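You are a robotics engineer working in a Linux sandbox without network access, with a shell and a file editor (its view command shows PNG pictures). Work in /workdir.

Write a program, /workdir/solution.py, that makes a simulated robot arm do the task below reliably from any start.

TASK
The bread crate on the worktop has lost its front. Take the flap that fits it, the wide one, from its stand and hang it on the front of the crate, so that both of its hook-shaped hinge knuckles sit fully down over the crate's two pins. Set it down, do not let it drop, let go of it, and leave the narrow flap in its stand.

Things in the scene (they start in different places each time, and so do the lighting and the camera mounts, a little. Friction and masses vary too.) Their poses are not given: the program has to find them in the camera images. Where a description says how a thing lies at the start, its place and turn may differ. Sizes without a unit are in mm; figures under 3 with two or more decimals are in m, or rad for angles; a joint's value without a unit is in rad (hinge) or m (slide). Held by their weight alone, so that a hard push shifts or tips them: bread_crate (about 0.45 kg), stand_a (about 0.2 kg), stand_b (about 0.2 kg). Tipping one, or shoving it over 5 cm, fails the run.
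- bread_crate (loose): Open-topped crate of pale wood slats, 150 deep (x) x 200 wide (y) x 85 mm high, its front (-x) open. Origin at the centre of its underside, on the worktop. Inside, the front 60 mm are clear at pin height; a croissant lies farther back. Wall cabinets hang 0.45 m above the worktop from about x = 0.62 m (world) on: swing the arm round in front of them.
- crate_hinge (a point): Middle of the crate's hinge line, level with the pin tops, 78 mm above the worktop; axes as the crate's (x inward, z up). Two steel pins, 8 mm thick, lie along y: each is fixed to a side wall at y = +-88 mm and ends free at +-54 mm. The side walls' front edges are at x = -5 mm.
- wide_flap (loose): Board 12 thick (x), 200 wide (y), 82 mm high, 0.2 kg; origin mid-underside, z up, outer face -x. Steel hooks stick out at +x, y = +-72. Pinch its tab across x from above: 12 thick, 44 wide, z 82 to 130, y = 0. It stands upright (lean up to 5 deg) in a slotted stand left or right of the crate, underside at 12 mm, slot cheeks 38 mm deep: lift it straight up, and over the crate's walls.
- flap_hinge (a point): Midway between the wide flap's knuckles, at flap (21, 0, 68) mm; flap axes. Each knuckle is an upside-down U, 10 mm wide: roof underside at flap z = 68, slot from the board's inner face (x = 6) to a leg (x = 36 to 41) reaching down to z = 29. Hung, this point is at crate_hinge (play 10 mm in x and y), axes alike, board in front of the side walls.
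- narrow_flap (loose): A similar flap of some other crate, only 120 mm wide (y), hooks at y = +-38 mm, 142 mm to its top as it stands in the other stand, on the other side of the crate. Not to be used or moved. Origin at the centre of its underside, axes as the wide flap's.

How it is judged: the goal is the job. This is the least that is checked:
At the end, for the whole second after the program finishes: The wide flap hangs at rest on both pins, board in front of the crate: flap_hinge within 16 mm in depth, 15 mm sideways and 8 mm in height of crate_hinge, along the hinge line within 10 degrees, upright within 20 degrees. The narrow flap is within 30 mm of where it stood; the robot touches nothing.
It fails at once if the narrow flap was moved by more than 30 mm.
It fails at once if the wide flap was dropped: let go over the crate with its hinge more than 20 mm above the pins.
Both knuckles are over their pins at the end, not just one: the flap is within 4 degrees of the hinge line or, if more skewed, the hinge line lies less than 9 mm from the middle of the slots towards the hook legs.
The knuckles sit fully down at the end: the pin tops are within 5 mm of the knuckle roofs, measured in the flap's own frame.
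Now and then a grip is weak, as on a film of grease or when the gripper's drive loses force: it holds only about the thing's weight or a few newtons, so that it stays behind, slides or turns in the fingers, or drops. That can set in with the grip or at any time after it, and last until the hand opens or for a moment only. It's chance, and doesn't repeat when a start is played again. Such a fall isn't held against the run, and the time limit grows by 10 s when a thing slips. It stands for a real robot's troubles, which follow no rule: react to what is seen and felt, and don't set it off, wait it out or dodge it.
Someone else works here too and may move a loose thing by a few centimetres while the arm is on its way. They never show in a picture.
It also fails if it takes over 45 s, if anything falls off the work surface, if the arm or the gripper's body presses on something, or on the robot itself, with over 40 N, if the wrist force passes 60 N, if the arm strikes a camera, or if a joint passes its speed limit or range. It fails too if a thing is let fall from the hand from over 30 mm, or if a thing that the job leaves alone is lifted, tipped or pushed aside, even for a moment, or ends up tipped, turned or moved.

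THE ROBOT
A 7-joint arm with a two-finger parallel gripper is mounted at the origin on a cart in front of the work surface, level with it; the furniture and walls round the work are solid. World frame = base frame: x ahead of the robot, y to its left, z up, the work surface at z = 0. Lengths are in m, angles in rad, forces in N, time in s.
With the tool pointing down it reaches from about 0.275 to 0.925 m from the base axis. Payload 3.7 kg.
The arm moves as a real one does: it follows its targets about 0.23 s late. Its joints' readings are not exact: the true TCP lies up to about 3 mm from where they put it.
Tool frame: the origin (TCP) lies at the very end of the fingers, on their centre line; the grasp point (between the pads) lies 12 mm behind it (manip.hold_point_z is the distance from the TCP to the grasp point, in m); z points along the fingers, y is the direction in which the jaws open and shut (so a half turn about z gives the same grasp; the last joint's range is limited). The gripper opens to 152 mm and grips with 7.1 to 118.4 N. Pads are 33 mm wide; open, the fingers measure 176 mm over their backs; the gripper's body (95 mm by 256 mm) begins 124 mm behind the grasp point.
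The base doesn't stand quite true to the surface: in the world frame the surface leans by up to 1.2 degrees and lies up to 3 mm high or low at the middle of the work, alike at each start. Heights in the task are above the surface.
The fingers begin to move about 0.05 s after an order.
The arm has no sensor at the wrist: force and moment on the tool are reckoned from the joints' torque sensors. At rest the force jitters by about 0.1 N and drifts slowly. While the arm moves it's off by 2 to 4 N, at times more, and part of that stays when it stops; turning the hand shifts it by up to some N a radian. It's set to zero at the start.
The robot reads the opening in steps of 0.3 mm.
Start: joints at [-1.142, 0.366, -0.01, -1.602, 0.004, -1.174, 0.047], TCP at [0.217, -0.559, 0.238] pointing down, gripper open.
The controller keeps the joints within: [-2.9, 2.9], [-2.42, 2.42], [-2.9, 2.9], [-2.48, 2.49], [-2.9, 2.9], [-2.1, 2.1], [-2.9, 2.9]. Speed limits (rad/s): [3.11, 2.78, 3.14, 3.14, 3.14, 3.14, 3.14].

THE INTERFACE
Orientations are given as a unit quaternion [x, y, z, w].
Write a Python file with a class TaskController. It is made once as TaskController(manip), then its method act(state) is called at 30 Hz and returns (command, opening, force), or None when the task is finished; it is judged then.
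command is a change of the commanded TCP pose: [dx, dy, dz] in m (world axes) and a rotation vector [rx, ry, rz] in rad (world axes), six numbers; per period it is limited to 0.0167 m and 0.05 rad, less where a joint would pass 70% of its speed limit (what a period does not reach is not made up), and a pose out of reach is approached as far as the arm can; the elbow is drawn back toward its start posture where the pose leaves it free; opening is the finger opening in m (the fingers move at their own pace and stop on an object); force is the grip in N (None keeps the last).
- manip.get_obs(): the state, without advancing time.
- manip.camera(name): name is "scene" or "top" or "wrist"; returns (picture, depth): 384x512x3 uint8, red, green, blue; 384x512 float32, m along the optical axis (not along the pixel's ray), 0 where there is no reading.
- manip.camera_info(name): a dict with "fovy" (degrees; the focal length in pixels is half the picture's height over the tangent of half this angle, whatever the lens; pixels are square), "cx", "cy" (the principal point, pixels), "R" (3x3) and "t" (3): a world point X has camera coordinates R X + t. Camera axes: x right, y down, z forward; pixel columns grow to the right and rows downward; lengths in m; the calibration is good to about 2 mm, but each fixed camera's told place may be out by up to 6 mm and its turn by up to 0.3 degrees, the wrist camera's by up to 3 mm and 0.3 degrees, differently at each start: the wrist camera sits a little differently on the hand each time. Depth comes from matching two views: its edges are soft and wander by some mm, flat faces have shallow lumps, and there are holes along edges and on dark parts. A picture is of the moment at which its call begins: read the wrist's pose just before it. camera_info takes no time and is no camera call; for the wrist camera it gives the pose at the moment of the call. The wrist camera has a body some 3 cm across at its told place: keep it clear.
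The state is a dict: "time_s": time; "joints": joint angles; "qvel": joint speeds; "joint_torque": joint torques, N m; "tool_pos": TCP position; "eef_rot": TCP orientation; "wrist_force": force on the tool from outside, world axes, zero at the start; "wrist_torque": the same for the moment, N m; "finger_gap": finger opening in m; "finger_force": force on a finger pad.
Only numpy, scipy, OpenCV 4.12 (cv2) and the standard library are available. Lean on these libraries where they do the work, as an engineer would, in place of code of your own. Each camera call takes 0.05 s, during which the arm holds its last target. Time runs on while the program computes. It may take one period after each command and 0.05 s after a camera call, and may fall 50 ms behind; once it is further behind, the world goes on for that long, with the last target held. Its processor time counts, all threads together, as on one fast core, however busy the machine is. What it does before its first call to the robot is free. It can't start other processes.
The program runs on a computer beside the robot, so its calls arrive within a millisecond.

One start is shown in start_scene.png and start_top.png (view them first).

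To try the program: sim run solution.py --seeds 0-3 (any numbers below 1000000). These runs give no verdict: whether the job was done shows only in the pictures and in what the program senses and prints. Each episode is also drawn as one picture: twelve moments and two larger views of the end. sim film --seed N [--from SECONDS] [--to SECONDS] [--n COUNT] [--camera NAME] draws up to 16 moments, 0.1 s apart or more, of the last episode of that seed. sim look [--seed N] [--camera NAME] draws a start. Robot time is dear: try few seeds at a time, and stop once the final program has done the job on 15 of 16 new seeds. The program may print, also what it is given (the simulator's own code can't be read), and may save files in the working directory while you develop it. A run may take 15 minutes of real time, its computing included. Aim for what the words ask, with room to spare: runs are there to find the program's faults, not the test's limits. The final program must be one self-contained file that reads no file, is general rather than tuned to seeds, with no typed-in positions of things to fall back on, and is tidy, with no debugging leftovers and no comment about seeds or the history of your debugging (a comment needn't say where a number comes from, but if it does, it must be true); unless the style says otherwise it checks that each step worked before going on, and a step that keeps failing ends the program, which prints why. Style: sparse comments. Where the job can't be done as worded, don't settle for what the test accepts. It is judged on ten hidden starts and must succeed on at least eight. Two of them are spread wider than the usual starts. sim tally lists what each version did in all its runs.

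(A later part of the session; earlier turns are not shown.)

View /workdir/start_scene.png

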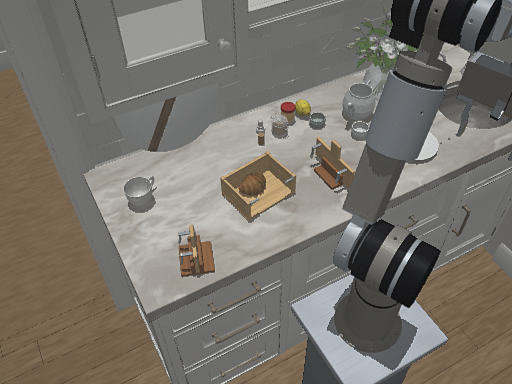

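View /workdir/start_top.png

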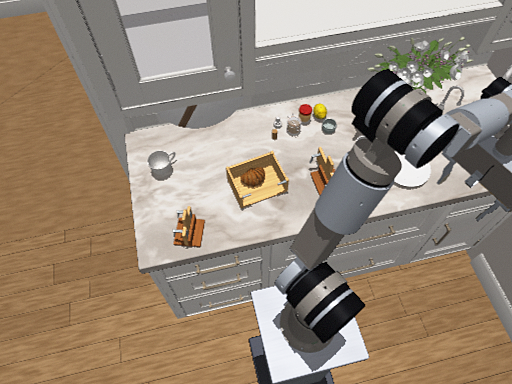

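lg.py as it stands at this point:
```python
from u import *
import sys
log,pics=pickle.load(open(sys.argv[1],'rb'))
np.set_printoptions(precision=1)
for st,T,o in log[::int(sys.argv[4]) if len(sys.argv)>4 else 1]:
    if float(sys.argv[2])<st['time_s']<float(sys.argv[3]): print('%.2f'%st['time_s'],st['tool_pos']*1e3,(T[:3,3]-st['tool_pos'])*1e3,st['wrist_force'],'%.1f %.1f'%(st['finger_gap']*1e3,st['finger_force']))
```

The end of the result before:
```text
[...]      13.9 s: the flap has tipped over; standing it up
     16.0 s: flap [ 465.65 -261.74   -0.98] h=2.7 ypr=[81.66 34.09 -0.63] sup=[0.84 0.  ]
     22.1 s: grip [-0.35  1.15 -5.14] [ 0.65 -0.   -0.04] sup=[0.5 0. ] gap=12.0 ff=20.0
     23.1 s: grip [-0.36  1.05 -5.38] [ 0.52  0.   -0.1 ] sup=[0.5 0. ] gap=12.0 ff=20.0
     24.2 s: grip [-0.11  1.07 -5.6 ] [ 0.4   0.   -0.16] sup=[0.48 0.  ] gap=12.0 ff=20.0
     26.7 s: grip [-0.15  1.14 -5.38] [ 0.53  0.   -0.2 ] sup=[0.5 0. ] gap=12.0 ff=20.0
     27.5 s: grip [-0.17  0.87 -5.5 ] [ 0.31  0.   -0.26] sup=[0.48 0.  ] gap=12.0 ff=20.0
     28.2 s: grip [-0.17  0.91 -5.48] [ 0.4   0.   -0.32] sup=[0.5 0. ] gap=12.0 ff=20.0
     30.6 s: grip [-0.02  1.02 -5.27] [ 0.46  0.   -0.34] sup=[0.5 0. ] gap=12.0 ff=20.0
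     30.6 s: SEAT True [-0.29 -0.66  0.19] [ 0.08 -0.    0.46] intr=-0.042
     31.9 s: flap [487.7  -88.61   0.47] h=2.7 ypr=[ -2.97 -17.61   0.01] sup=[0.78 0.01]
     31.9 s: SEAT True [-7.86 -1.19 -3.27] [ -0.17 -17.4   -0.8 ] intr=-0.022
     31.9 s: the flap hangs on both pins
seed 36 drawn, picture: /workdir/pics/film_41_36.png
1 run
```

```bash
cd /workdir; python3 lg.py d/r_1791840.pkl 17.2 22.2 5
(cat dev.py; cat <<'E'
_D=TaskController
class TaskController(_D):
    nf=0;nc=0
    def locate_flap(s,view,near=None):
        T=super().locate_flap(view,near)
        if T is not None:
            s.nf+=1
            if s.nf==1: T=shift(.02,-.03)@T@pose(rotvec=(0,0,.15))
            if s.nf==3: T=shift(-.008,.007)@T
        return T
    def find_crate(s):
        super().find_crate(); s.crate=shift(.035,.03)@s.crate@pose(rotvec=(0,0,-.15))
E
) > exp.py; sim run exp.py --seeds 40
```

```bash
cd /workdir; cat solution.py
```

```text
17.29 [ 473.8 -201.5   94.8] [ -0.4   1.  -11.1] [ 0.   1.1 -0.6] 60.1 0.0
17.46 [ 473.4 -201.3   87.6] [-0.   0.7 -4. ] [ 0.9  2.6 -0.3] 60.1 0.0
17.62 [ 473.5 -201.    85.2] [-0.1  0.4 -1.6] [ 0.1  1.9 -0.6] 60.1 0.0
17.79 [ 473.8 -200.6   84.6] [-0.4  0.  -1. ] [0.2 2.1 0.7] 49.2 0.0
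17.96 [ 473.8 -200.    84.1] [-0.4 -0.5 -0.6] [-0.   2.4  2.2] 27.0 6.7
18.12 [ 473.9 -199.6   83.8] [-0.5 -0.9 -0.2] [-0.1  2.5  3.5] 27.0 7.8
18.29 [ 473.9 -199.8   83.6] [-0.6 -1.5  0.4] [0.9 4.5 7.4] 27.0 8.5
18.46 [ 473.9 -200.1   83.5] [-1.  -5.2  3.4] [2.1 4.8 8.5] 27.0 9.0
18.62 [ 473.1 -202.4   83.4] [-1.1 -9.4  8.1] [1.2 5.8 7.9] 27.0 9.1
18.79 [ 469.4 -206.6   83.4] [  1.7 -12.9  13.6] [0.1 2.4 4.6] 27.2 8.4
18.96 [ 466.8 -213.5   87.9] [  3.3 -13.8  14.6] [ 0.7  1.  -0.8] 24.9 6.1
19.12 [ 468.8 -223.    97.6] [  0.4 -11.1   9.8] [ 0.4  0.9 -1.4] 19.9 6.2
19.29 [ 469.3 -230.7  104.6] [-0.7 -8.   6. ] [0.4 1.3 0.1] 15.8 6.5
19.46 [ 468.8 -236.1  109. ] [-0.3 -3.8  2.5] [ 1.3  1.2 -1.9] 12.0 7.1
19.62 [ 468.6 -239.3  111.3] [-0.1 -0.6  0.3] [ 0.8  1.6 -3.3] 12.0 7.1
19.79 [ 468.6 -240.   111.9] [-0.1  0.1 -0.7] [ 0.5  2.2 -2.9] 12.0 7.1
19.96 [ 468.6 -240.3  112. ] [-0.1  0.3 -4.4] [ 1.1  2.7 -2.2] 12.0 7.1
20.12 [ 468.9 -240.2  111.9] [ -0.4   0.3 -10.4] [ 0.6  2.7 -2.5] 12.0 7.1
20.29 [ 473.5 -242.4  111.6] [ -5.    2.5 -17.2] [2.2 2.7 1.4] 12.0 7.1
20.46 [ 472.9 -242.6  103.9] [ -4.4   2.7 -16.3] [-0.6  2.  15. ] 12.0 7.1
20.62 [ 472.6 -242.6   96.7] [ -4.1   2.7 -13.8] [ 0.4  3.6 12.8] 12.0 7.1
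20.79 [ 472.4 -242.6   91. ] [-3.9  2.6 -9.5] [ 0.   3.8 12.5] 12.0 7.1
20.96 [ 472.3 -242.5   87.7] [-3.8  2.6 -6.3] [ 0.3  2.9 14.1] 12.0 7.1
21.12 [ 472.4 -242.5   86.9] [-3.9  2.5 -5.4] [ 0.3  3.6 13.8] 12.0 7.1
21.29 [ 472.4 -242.4   86.7] [-3.9  2.5 -5.2] [ 0.2  2.9 13.3] 12.0 7.1
21.46 [ 472.4 -242.4   86.5] [-3.9  2.4 -5. ] [-0.2  2.1 13.5] 12.0 7.1
21.62 [ 472.4 -242.3   86.4] [-3.9  2.3 -4.9] [-0.4  1.6 15.2] 12.0 20.0
21.79 [ 472.4 -242.4   86.4] [-3.9  2.5 -4.9] [-2.4  2.9 20.4] 12.0 20.0
21.96 [ 472.4 -242.5   86.3] [-3.9  2.5 -4.9] [-3.9  3.8 25.2] 12.0 20.0
22.12 [ 472.4 -242.6   86.4] [-3.9  2.6 -4.3] [-5.3  5.  29.4] 12.0 20.0
seed 40: ran (21.17 s, 0.41 s of it while the program computed)
  peaks (forces smoothed over 0.04 s; joint_speed as a share of its limit): {'wrist_N': 8.43, 'joint_speed': 0.36}
  printed:
    d/r_1518683.pkl
      1.9 s: flap none
      4.7 s: flap [458.44 266.95  13.44] h=10.8 ypr=[65.96 -0.   -0.25] sup=[0.94 0.01]
      6.5 s: flap [458.3  268.98  12.53] h=10.6 ypr=[65.67 -0.74 -0.17] sup=[0.59 0.  ]
      7.3 s: flap [458.55 268.92  12.74] h=10.8 ypr=[65.56 -0.71 -0.14] sup=[0.84 0.  ]
      8.5 s: flap [458.54 268.3   12.27] h=10.8 ypr=[66.03 -0.28 -0.18] sup=[0.63 0.  ]
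      9.6 s: grip [2.33 1.17 0.09] [0.1  0.   0.01] sup=[0.5 0. ] gap=12.0 ff=20.0
     10.3 s: grip [ 2.58  1.   -0.27] [-0.09  0.   -0.02] sup=[0.5 0. ] gap=12.0 ff=20.0
     11.2 s: grip [ 2.78  1.   -0.25] [-0.08  0.   -0.06] sup=[0.5 0. ] gap=12.0 ff=20.0
     13.4 s: grip [ 2.78  1.29 -0.27] [-0.15  0.   -0.09] sup=[0.5 0. ] gap=12.0 ff=20.0
     13.4 s: crate [425.1  -26.83  76.42] h=76.5 ypr=[-10.68  -0.29   0.3 ] sup=[0.82 0.  ]
     14.4 s: grip [2.95 1.57 0.05] [ 0.05  0.   -0.13] sup=[0.5 0. ] gap=12.0 ff=20.0
     14.4 s: crate [425.11 -27.06  76.34] h=76.4 ypr=[-10.27  -0.26   0.35] sup=[0.63 0.01]
     15.3 s: grip [ 2.97  0.89 -0.42] [-0.31  0.   -0.18] sup=[0.5 0. ] gap=12.0 ff=20.0
     15.3 s: crate [424.31 -26.99  76.15] h=76.4 ypr=[-10.08  -0.26   0.4 ] sup=[0.59 0.  ]
     16.0 s: grip [ 2.63  1.47 -0.06] [ 0.01  0.   -0.2 ] sup=[0.5 0. ] gap=12.0 ff=20.0
     16.0 s: crate [425.13 -27.    76.2 ] h=76.5 ypr=[-10.1   -0.26   0.4 ] sup=[0.58 0.  ]
     18.4 s: grip [2.91 1.66 0.05] [ 0.06  0.   -0.23] sup=[0.5 0. ] gap=12.0 ff=20.0
     18.4 s: crate [424.67 -26.82  76.04] h=76.6 ypr=[-9.7  -0.22  0.44] sup=[0.57 0.  ]
     18.4 s: SEAT True [ 0.15 -0.11  0.11] [-0.04 -0.04 -0.49] intr=-0.083
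     19.7 s: flap [417.93 -28.07   1.49] h=1.9 ypr=[-11.06 -17.3    0.09] sup=[0.82 0.01]
     19.7 s: crate [425.42 -26.61  76.35] h=76.7 ypr=[-10.79  -0.25   0.38] sup=[0.61 0.01]
     19.7 s: SEAT True [-7.28 -2.98 -3.64] [ -0.33 -17.05  -0.2 ] intr=-0.067
     19.7 s: the flap hangs on both pins
seed 40 drawn, picture: /workdir/pics/film_42_40.png
1 run
```

```text
"""Take the wide flap from its stand and hang it on the pins of the bread crate."""
import cv2
import numpy as np
from scipy.optimize import least_squares
from scipy.spatial import cKDTree
from scipy.spatial.transform import Rotation

CELL = 0.005
WORK_AREA = np.array([[0.25, -0.60], [0.85, 0.60]])


def pose(p=(0, 0, 0), rotvec=(0, 0, 0)):
    T = np.eye(4)
    T[:3, :3] = Rotation.from_rotvec(rotvec).as_matrix()
    T[:3, 3] = p
    return T


def shift(x=0.0, y=0.0, z=0.0):
    return pose((x, y, z))


def inv(T):
    return np.linalg.inv(T)


def apply(T, points):
    return points @ T[:3, :3].T + T[:3, 3]


def rotvec(T):
    return Rotation.from_matrix(T[:3, :3]).as_rotvec()


def yaw(T):
    return np.arctan2(T[1, 0], T[0, 0])


def level_pose(plane, p, angle):
    return pose(p, (plane[1], -plane[0], 0)) @ pose(rotvec=(0, 0, angle))


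def sample_lines(lines, step):
    """Points in m along segments given in mm, with their mirror images in y."""
    half = np.vstack([np.linspace(a, b, int(np.linalg.norm(np.subtract(a, b)) / step) + 2)
                      for a, b in lines])
    return np.vstack([half, half * (1, -1, 1)]) / 1000


class Shape:
    """A thing as seen from above: the ridges on top of it, and lines where nothing is high."""

    def __init__(self, ridges, clear=None, rest_z=0.0, turn_range=180):
        self.tree = cKDTree(sample_lines(ridges, 0.5))
        self.marks = sample_lines(ridges, 4)
        self.clear = None if clear is None else sample_lines(clear, 4)
        self.rest_z, self.turn_range = rest_z, turn_range


BOARD_AND_HOOKS = [((0, 30, 82), (0, 98, 82)), ((8, 72, 74), (39, 72, 74))]
HELD_FLAP = Shape(BOARD_AND_HOOKS)
FLAP = Shape(BOARD_AND_HOOKS + [((0, 0, 130), (0, 19, 130))],
             clear=[((-28, 0, 0), (-28, 100, 0)), ((28, 0, 0), (28, 50, 0))], rest_z=0.012)
# A fallen flap comes to rest on its hook legs; this frame is level, on its foot edge.
TIPPED_FLAP = Shape([((48, 0, 67), (48, 98, 67)), ((78, 0, 104), (78, 19, 104)), ((16, 0, 38), (16, 98, 38))],
                    clear=[((-15, 0, 0), (-15, 100, 0)), ((80, 40, 0), (80, 100, 0))])
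TIPPED = pose(rotvec=(0, np.arctan2(29, 35), 0)) @ shift(-0.006)
# The crate's frame is put at the middle of its hinge line.
CRATE = Shape([((0, 56, 0), (0, 84, 0)), ((-3, 93, 4), (138, 93, 4)), ((138, 0, 4), (138, 93, 4))],
              clear=[((0, 0, 0), (0, 35, 0)), ((25, 0, 0), (25, 60, 0)), ((0, 120, 0), (120, 120, 0))],
              rest_z=0.078, turn_range=60)


class View:
    """One depth picture as world points, with the plane of the worktop."""

    def __init__(self, depth, info):
        self.depth = depth
        self.R, self.t = np.asarray(info["R"]), np.asarray(info["t"])
        self.focal = depth.shape[0] / 2 / np.tan(np.radians(info["fovy"]) / 2)
        self.centre = np.array([info["cx"], info["cy"]])
        K = np.array([[self.focal, 0, info["cx"]], [0, self.focal, info["cy"]], [0, 0, 1]])
        v, u = np.indices(depth.shape, dtype=np.float32)
        to_world = np.c_[self.R.T @ inv(K), -self.R.T @ self.t]
        cloud = cv2.transform(cv2.merge([u * depth, v * depth, depth]), to_world)
        z = np.where(depth > 0, cloud[..., 2], np.float32(-1))
        useful = (z > -0.03) & (z < 0.30)
        # Soft edges smear points down the sides of things; only the local tops are trusted.
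        crest = z > cv2.dilate(z, np.ones((5, 5), np.uint8)) - 0.004
        self.points = cloud[useful]
        self.crest = cloud[useful & crest & (z > 0.02)]
        self.plane = None

    def fit_worktop(self):
        p = self.points[::37].astype(float)
        p = p[p[:, 2] < 0.02]
        if len(p) < 100:
            return None
        A = np.c_[p[:, :2], np.ones(len(p))]
        w = np.array([0, 0, np.percentile(p[:, 2], 35)])
        for scale in (0.004, 0.001):
            w = least_squares(lambda w: A @ w - p[:, 2], w, lambda w: A, loss="cauchy",
                              f_scale=scale, max_nfev=12).x
        return w

    def height(self, points):
        return points[..., 2] - points[..., :2] @ self.plane[:2] - self.plane[2]

    def support(self, shape, T):
        """Shares of the shape's ridges that the picture confirms and that it looks through."""
        c = apply(T, shape.marks) @ self.R.T + self.t
        uv = np.rint(c[:, :2] / c[:, 2:] * self.focal + self.centre).astype(int)
        inside = np.all((uv >= 0) & (uv < self.depth.shape[::-1]), axis=1)
        seen = self.depth[uv[inside, 1], uv[inside, 0]]
        behind = (seen - c[inside, 2])[seen > 0]
        return np.sum(abs(behind) < 0.010) / len(c), np.sum(behind > 0.015) / len(c)

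    def shows(self, shape, T, least_support):
        confirmed, refuted = self.support(shape, T)
        return confirmed > least_support and refuted < 0.15 * confirmed

    def refine(self, shape, T, freedom):
        """Fit the shape's ridges to the crest points; freedom is the prior spread of the pose."""
        near = apply(inv(T), self.crest)
        low, high = shape.marks.min(0) - 0.02, shape.marks.max(0) + 0.02
        near = near[np.all((near > low) & (near < high), axis=1)]
        step = np.zeros(6)

        def moved(s, p):
            return Rotation.from_rotvec(s[3:]).inv().apply(p - s[:3])

        def misfit(s, p):
            q = moved(s, p)
            off = (q - shape.tree.data[shape.tree.query(q)[1]]) / (0.004, 0.004, 0.003)
            return np.r_[off.ravel(), s / freedom]

        for gate in (0.014, 0.008):
            if len(near) == 0:
                break
            p = near[shape.tree.query(moved(step, near), distance_upper_bound=gate)[0] < gate]
            if len(p) < 30:
                break
            p = p[np.linspace(0, len(p) - 1, min(len(p), 400)).astype(int)]
            step = least_squares(misfit, step, args=(p,), loss="soft_l1", x_scale=freedom,
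                                 max_nfev=6, ftol=1e-3).x
        return T @ pose(step[:3], step[3:])


def search(views, shape, near=None):
    """Coarse level pose of the shape and its score, by template matching on a height map."""
    if near is None:
        area, angles = WORK_AREA, np.radians(np.arange(-shape.turn_range, shape.turn_range, 4))
    else:
        area = near[:2, 3] + [[-0.08], [0.08]]
        angles = yaw(near) + np.radians(np.arange(-28, 29, 4))
    reach = int(np.linalg.norm(np.vstack([shape.marks, shape.clear])[:, :2], axis=1).max() / CELL) + 2
    corner = area[0] - reach * CELL
    size = np.rint((area[1] - area[0]) / CELL).astype(int) + 2 * reach + 1
    top = np.full(size, -1.0)
    for view in views:
        ij = np.rint((view.points[:, :2] - corner) / CELL).astype(int)
        h = view.height(view.points)
        keep = (ij[:, 0] >= 0) & (ij[:, 0] < size[0]) & (ij[:, 1] >= 0) & (ij[:, 1] < size[1])
        keep &= h < shape.marks[:, 2].max() + shape.rest_z + 0.025
        np.maximum.at(top, (ij[keep, 0], ij[keep, 1]), h[keep])
    layers = [(shape.clear, -0.5 * (top > 0.065))]
    for z in np.unique(shape.marks[:, 2]):
        rise = top - z - shape.rest_z
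        layers.append((shape.marks[shape.marks[:, 2] == z],
                       1.0 * ((rise > -0.027) & (rise < 0.015)) - ((rise < -0.040) & (top > -1))))
    layers = [(marks, cv2.GaussianBlur(e.astype(np.float32), (3, 3), 0.6)) for marks, e in layers]
    rows, cols = size - 2 * reach
    best = (-np.inf,)
    for angle in angles:
        turn = pose(rotvec=(0, 0, angle))
        score = np.zeros((rows, cols), np.float32)
        for marks, evidence in layers:
            for i, j in np.rint(apply(turn, marks)[:, :2] / CELL).astype(int) + reach:
                score += evidence[i:i + rows, j:j + cols]
        _, peak, _, (j, i) = cv2.minMaxLoc(score)
        if peak > best[0]:
            best = (peak, area[0] + CELL * np.array([i, j]), angle)
    peak, xy, angle = best
    plane = views[0].plane
    return level_pose(plane, (*xy, plane @ (*xy, 1) + shape.rest_z), angle), peak / len(shape.marks)


DT = 1 / 30
FLAP_HINGE = shift(0.021, 0, 0.068)
GRIP_Z = 0.085          # fingertips at the foot of the tab, flap frame
LIGHT_FORCE = 7.1
GRIP_FORCE = 20.0       # light enough for the tab to give way if the flap is blocked
FIRM_FORCE = 100.0
OPEN_GAP = 0.11
CARRY = 0.085           # hinge above the pins: the board clears the crate's walls by 10 mm
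HOVER = 0.051           # hinge above the pins: the hook legs clear them by 12 mm
FREE_X = 0.465          # with the TCP short of this, the hand is in front of the wall cabinets
HAND_TOP = np.array([(x, y, -0.26) for x in (-0.048, 0.048) for y in (-0.128, 0.128)]
                    + [(0.088, -0.02, -0.26)])
# Prior spreads of position and turn for the fits.
STANDING = np.array([0.01, 0.01, 0.01, 0.03, 0.05, 0.1])
LEVEL = np.array([0.01, 0.01, 0.01, 0.0005, 0.0005, 0.1])
PINCHED = np.array([0.005, 0.01, 0.01, 0.1, 0.0005, 0.003])


class Retry(Exception):
    """The flap is not held, or is resting on something: open the hand and start over."""


class Blocked(Exception):
    """A move met resistance."""


class GiveUp(Exception):
    """The job cannot go on."""


def hand_down(p, angle):
    return pose(p, (0, 0, angle)) @ pose(rotvec=(np.pi, 0, 0))


def jaw_turn(flap):
    """Of the two ways to pinch the tab, the one that suits the last joint's range."""
    return -np.pi / 2 if -0.6 < yaw(flap) < 2.9 else np.pi / 2


def pitch(angle):
    return pose(rotvec=(0, angle, 0))


def mismatch(A, B):
    D = inv(A) @ B
    return np.linalg.norm(D[:3, 3]), np.linalg.norm(rotvec(D))


def between(A, B, s):
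    """Pose part of the way from A to B, never turning the hand round through the back."""
    turn = np.array([0, 0, yaw(B) - yaw(A)])
    T = pose(rotvec=s * turn) @ pose(rotvec=s * rotvec(pose(rotvec=-turn) @ B @ inv(A))) @ A
    T[:3, 3] = A[:3, 3] + s * (B[:3, 3] - A[:3, 3])
    return T


def intrusion(tool):
    """How far the hand or the wrist housing is inside the margin kept to the wall cabinets."""
    x, y, _ = apply(tool, np.array([0, 0, -0.41]))
    wrist_front = x + 0.042 + max(-0.11 * y, 0.03 * y) / np.hypot(x, y)
    corners = apply(tool, HAND_TOP)
    return max(wrist_front - 0.575, min(corners[:, 0].max() - 0.60, corners[:, 2].max() - 0.437))


def least_lean(tool_at, most):
    """The smallest lean of the hand that keeps it clear of the wall cabinets."""
    return min(np.arange(0, most, 0.005), key=lambda lean: max(intrusion(tool_at(lean)), 0))


def pulled_back(T, direction=(1, 0, 0), least=0.0):
    return shift(*np.multiply(direction, min((FREE_X - T[0, 3]) / direction[0], -least))) @ T


class TaskController:
    def __init__(self, manip):
        self.manip = manip
        self.state = None
        self.target = None
        self.opening, self.force = OPEN_GAP, GRIP_FORCE
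        self.plane = None
        self.crate = None
        self.flap = None
        self.grip = None    # the flap's pose in the tool frame
        self.holding = False
        self.steps = self.run()

    def act(self, state):
        self.state = state
        if self.holding and state["finger_force"] < 0.6 * GRIP_FORCE:
            self.force = FIRM_FORCE
        command = next(self.steps, None)
        return None if command is None else (command, self.opening, self.force)

    def say(self, text):
        print(f"{self.state['time_s']:5.1f} s: {text}")

    # Motion

    def tool(self):
        return pose(self.state["tool_pos"], Rotation.from_quat(self.state["eef_rot"]).as_rotvec())

    def step_to(self, T):
        command = np.r_[T[:3, 3] - self.target[:3, 3], rotvec(T @ inv(self.target))]
        self.target = T
        return command

    def wait(self, seconds, until=lambda: False):
        for _ in range(round(seconds / DT)):
            if until():
                return
            yield np.zeros(6)

    def settle(self):
        yield from self.wait(0.3)
        yield from self.wait(0.5, lambda: np.all(np.less(mismatch(self.target, self.tool()), (0.002, 0.008))))

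    def halt(self, relief=(0, 0, 0)):
        """Take the target back to where the hand is."""
        way = self.state["tool_pos"] + relief - self.target[:3, 3]
        count = int(np.linalg.norm(way) / 0.012) + 1
        for _ in range(count):
            yield self.step_to(shift(*way / count) @ self.target)

    def move(self, goal, speed=0.25, push_limit=20.0):
        """Straight move; stops and returns False if the hand meets resistance."""
        start, force = self.target, self.state["wrist_force"].copy()
        distance, angle = mismatch(start, goal)
        angle = max(angle, abs(yaw(goal) - yaw(start)))
        swing = abs(np.arctan2(*goal[1::-1, 3]) - np.arctan2(*start[1::-1, 3]))
        seconds = max(distance / speed, angle / 0.85, (angle + swing) / 1.15,
                      2.2 * np.sqrt(distance), 0.2)
        for u in np.linspace(0, 1, int(seconds / DT) + 2)[1:]:
            if np.linalg.norm(self.state["wrist_force"] - force) > push_limit:
                yield from self.halt()
                return False
            yield self.step_to(between(start, goal, u * u * (3 - 2 * u)))
        return True

    def travel(self, goal, speed=0.25):
        """Move through free space, round the front of the wall cabinets if need be."""
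        depth = [intrusion(between(self.target, goal, s)) for s in np.linspace(0, 1, 12)]
        if depth[-1] > 0.035:
            raise GiveUp("the hand would have to go too far under the wall cabinets")
        route = [goal]
        if max(depth) > max(depth[0], depth[-1], 0) + 0.002:
            route = [pulled_back(self.target), pulled_back(goal), goal]
        for T in route:
            if max(mismatch(self.target, T)) > 1e-4 and not (yield from self.move(T, speed)):
                raise Blocked("the hand ran into something")
        yield from self.settle()

    def rise_to(self, z):
        yield from self.move(shift(z=max(z - self.target[2, 3], 0)) @ self.target, 0.1, np.inf)
        yield from self.settle()

    def touch_down(self, depth):
        """Creep down until the load is taken off the hand, or by depth at most."""
        speed = 0.005
        force = self.state["wrist_force"][2]
        for k in range(round((depth / speed + 0.25) / DT)):
            push = self.state["wrist_force"][2] - force
            if push > 4.0:
                yield from self.halt((0, 0, 0.0012))
                break
            force += 0.1 * push
            yield self.step_to(shift(z=-speed * DT * (k * speed * DT < depth)) @ self.target)
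        yield from self.wait(0.15)

    # Seeing

    def look(self, camera="wrist"):
        self.state = self.manip.get_obs()
        info = self.manip.camera_info(camera)
        view = View(self.manip.camera(camera)[1], info)
        plane = view.fit_worktop()
        if plane is not None and np.hypot(*plane[:2]) < 0.04:
            self.plane = plane
        if self.plane is None:
            raise GiveUp("the worktop is not in view")
        view.plane = self.plane
        return view

    def locate_crate(self, view):
        for near, least_support in ((self.crate, 0.25), (None, 0.35)):
            T = view.refine(CRATE, search([view], CRATE, near)[0], LEVEL)
            if view.shows(CRATE, T, least_support):
                return T
        return None

    def locate_flap(self, view, near=None):
        for shape, attitude in ((FLAP, np.eye(4)), (TIPPED_FLAP, TIPPED)):
            T = view.refine(FLAP, search([view], shape, near)[0] @ attitude, STANDING)
            if view.shows(FLAP, T, 0.5 if near is None else 0.4):
                return T
        return None

    def find_crate(self):
        views = [self.look("scene"), self.look("top")]
        self.crate, score = search(views, CRATE)
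        if score < 0.1:
            raise GiveUp("the crate is not to be seen")

    def find_flap(self):
        """Look down on each part of the work area in turn until the wide flap shows."""
        here = np.clip(self.target[1, 3], -0.3, 0.3)
        spots = [(0.40, here), (0.40, 0.3), (0.40, -0.3), (0.46, -0.42), (0.40, 0), (0.46, 0.42)]
        for x, y in dict.fromkeys(spots):
            yield from self.travel(hand_down((x, y, 0.30), 0) @ pitch(0.1), 0.3)
            self.flap = self.locate_flap(self.look())
            if self.flap is not None:
                return
        raise GiveUp("the wide flap is nowhere to be seen in a pose in which it can be taken")

    def measure_grip(self, view):
        """The flap's pose in the tool frame, or None if it is no longer between the fingers."""
        tool = self.tool()
        for slide in (0, 0.012, 0.024, 0.036):
            T = view.refine(HELD_FLAP, tool @ self.grip @ shift(z=-slide), PINCHED)
            if view.shows(HELD_FLAP, T, 0.35):
                return inv(tool) @ T
        return None

    def check_grip(self, view):
        """Update the grip; True if the flap has stayed put in the fingers."""
        grip = self.measure_grip(view) if self.state["finger_gap"] > 0.008 else None
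        if grip is None:
            raise Retry("the flap is out of the fingers")
        distance, angle = mismatch(self.grip, grip)
        self.grip = grip
        return distance < 0.004 and angle < 0.04

    # Taking the flap

    def plan_grasp(self):
        """The tool pose for pinching the tab; sets the grip that is expected from it."""
        flap = self.flap
        if flap[2, 2] > np.cos(0.11):
            # Stand upright over the middle of the slot: the fingers straighten a leaning flap.
            foot = apply(flap, np.array([0, 0, 0.019]))
            flap = level_pose(self.plane, foot, yaw(flap)) @ shift(z=-0.019)

        def hand(lean):
            return hand_down((0, 0, GRIP_Z + 0.012), jaw_turn(flap)) @ pitch(lean) @ shift(z=0.012)

        lean = least_lean(lambda lean: shift(z=CARRY) @ flap @ hand(lean), 0.35)
        self.grip = inv(hand(lean))
        return flap @ hand(lean)

    def reach_flap(self):
        """Go to the tab, looking again above it and with the fingers astride it."""
        grasp = self.plan_grasp()
        above = True
        for _ in range(6):
            yield from self.travel(shift(z=0.075 * above) @ grasp, 0.25 if above else 0.12)
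            self.flap = self.locate_flap(self.look(), near=self.flap)
            if self.flap is None:
                raise Retry("the flap is not where it was")
            before, grasp = grasp, self.plan_grasp()
            distance, angle = mismatch(before, grasp)
            if distance < 0.012 and angle < 0.08:
                if not above:
                    return grasp
                above = False
            elif not above:
                yield from self.rise_to(grasp[2, 3] + 0.075)
                above = True
        raise Retry("the flap does not stay put")

    def pinch(self):
        self.opening = 0.0
        yield from self.wait(2.0, lambda: self.state["finger_force"] > 0.5 * LIGHT_FORCE)
        yield from self.wait(0.3)

    def stand_up(self):
        """Pinch a tipped flap lightly and lift, so that it swings upright; then stand it down."""
        def over(point):
            level = level_pose(self.plane, apply(self.flap, np.array(point)), yaw(self.flap))
            return level @ hand_down((0, 0, 0), jaw_turn(self.flap))

        self.say("the flap has tipped over; standing it up")
        yield from self.travel(shift(z=0.07) @ over((0, 0, 0.11)))
        view = self.look()
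        self.flap = self.locate_flap(view, near=self.flap)
        if self.flap is None:
            raise Retry("the flap is not where it was")
        astride = shift(z=-0.012) @ over((0, 0, 0.11))
        # The finger beyond the tab has to stay above whatever lies there.
        x, y, z = apply(inv(level_pose(self.plane, astride[:3, 3], yaw(self.flap))), view.crest).T
        under_finger = (x > 0.028) & (x < 0.052) & (abs(y) < 0.022) & (z < 0.02)
        astride = shift(z=z[under_finger].max(initial=-0.004) + 0.004) @ astride
        self.opening, self.force = 0.06, LIGHT_FORCE
        yield from self.travel(astride, 0.06)
        yield from self.pinch()
        grasp = shift(z=GRIP_Z) @ over((0.006, 0, 0))
        self.grip = inv(hand_down((0, 0, GRIP_Z), jaw_turn(self.flap)))
        yield from self.travel(shift(z=0.03) @ between(grasp, astride, 0.3), 0.04)
        yield from self.travel(shift(z=GRIP_Z - view.height(self.target[:3, 3])) @ self.target, 0.03)
        self.force = GRIP_FORCE
        return self.target

    def pick(self):
        tipped = self.flap[2, 0] < -0.4
        grasp = yield from (self.stand_up() if tipped else self.reach_flap())
        yield from self.move(grasp)
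        yield from self.pinch()
        if not 0.008 < self.state["finger_gap"] < 0.016:
            raise Retry("the fingers missed the tab")
        self.holding = True
        self.check_grip(self.look())

        # The first look is taken while the board is still in the slot.
        yield from self.move(shift(z=0.022) @ grasp)
        yield from self.settle()
        if not self.check_grip(self.look()) or self.state["finger_force"] < 0.6 * GRIP_FORCE:
            yield from self.move(grasp, 0.03, push_limit=6)
            yield from self.settle()
            raise Retry("the grip is too weak to lift the flap")
        yield from self.move(shift(z=CARRY) @ grasp)
        yield from self.settle()
        self.keep_hold(self.look())

    def keep_hold(self, view):
        if not self.check_grip(view):
            self.say("the flap has slipped in the fingers")
            self.force = FIRM_FORCE

    # Hanging it

    def hang_pose(self, height):
        """Tool pose with the hinge above the pins; a leaning board keeps its gap to the walls."""
        def tool_at(lean, height):
            hinge = shift(-0.001 - 0.05 * np.sin(lean), 0, height) @ pitch(-lean)
            return self.crate @ hinge @ inv(FLAP_HINGE) @ inv(self.grip)

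        return tool_at(least_lean(lambda lean: tool_at(lean, HOVER), 0.13), height)

    def watch(self):
        """Update the grip and the crate's pose from one picture."""
        view = self.look()
        self.keep_hold(view)
        crate = self.locate_crate(view)
        if crate is None:
            raise GiveUp("the crate is not where it was")
        self.crate = crate

    def stand_off(self, height):
        return pulled_back(self.hang_pose(height), self.crate[:3, 0], 0.02)

    def line_up(self, aim, tolerance):
        """Move to aim() until a fresh picture agrees with it."""
        for _ in range(5):
            yield from self.travel(aim())
            self.watch()
            distance, angle = mismatch(self.target, aim())
            if distance < tolerance and angle < 6 * tolerance:
                return
        raise GiveUp("the flap cannot be lined up with the pins")

    def is_seated(self, flap):
        hinge = inv(self.crate) @ flap @ FLAP_HINGE
        pins = apply(inv(hinge), np.array([[0, -0.072, 0], [0, 0.072, 0]]))
        return (np.all(abs(pins[:, 0]) < 0.015) and np.all(abs(pins[:, 2]) < 0.004)
                and abs(hinge[1, 3]) < 0.013 and abs(yaw(hinge)) < 0.06 and hinge[2, 2] > np.cos(0.34))

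    def set_down(self):
        yield from self.line_up(lambda: self.stand_off(CARRY), 0.012)
        yield from self.travel(self.stand_off(HOVER))
        self.watch()
        yield from self.line_up(lambda: self.hang_pose(HOVER), 0.005)
        if (yield from self.move(self.hang_pose(0.003), 0.05, push_limit=7)):
            yield from self.wait(0.25)
            yield from self.touch_down(0.007)
        self.watch()
        if not self.is_seated(self.tool() @ self.grip):
            raise Blocked("the knuckles are not down on the pins")

    def hang(self):
        for _ in range(3):
            try:
                return (yield from self.set_down())
            except Blocked as why:
                self.say(why)
                self.check_grip(self.look())
                yield from self.rise_to(self.hang_pose(HOVER)[2, 3])
        raise GiveUp("the knuckles do not go down over the pins")

    def let_go(self):
        self.opening, self.force, self.holding = OPEN_GAP, GRIP_FORCE, False
        yield from self.wait(1.5, lambda: self.state["finger_gap"] > 0.07)
        yield from self.rise_to(0.155)

    def is_hung(self):
        """Look for the flap below the hand; True if it hangs on both pins."""
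        view = self.look()
        self.flap = self.locate_flap(view, near=self.tool() @ self.grip)
        crate = self.locate_crate(view)
        if crate is None or self.flap is None:
            return False
        self.crate = crate
        return self.is_seated(self.flap)

    def run(self):
        self.target = self.tool()
        try:
            self.find_crate()
            for _ in range(4):
                try:
                    if self.flap is None:
                        yield from self.find_flap()
                    yield from self.pick()
                    yield from self.hang()
                except (Retry, Blocked) as why:
                    self.say(why)
                yield from self.let_go()
                if self.grip is not None and self.is_hung():
                    self.say("the flap hangs on both pins")
                    return
            raise GiveUp("the flap is not hung after four attempts")
        except GiveUp as why:
            self.say(f"giving up: {why}")
```

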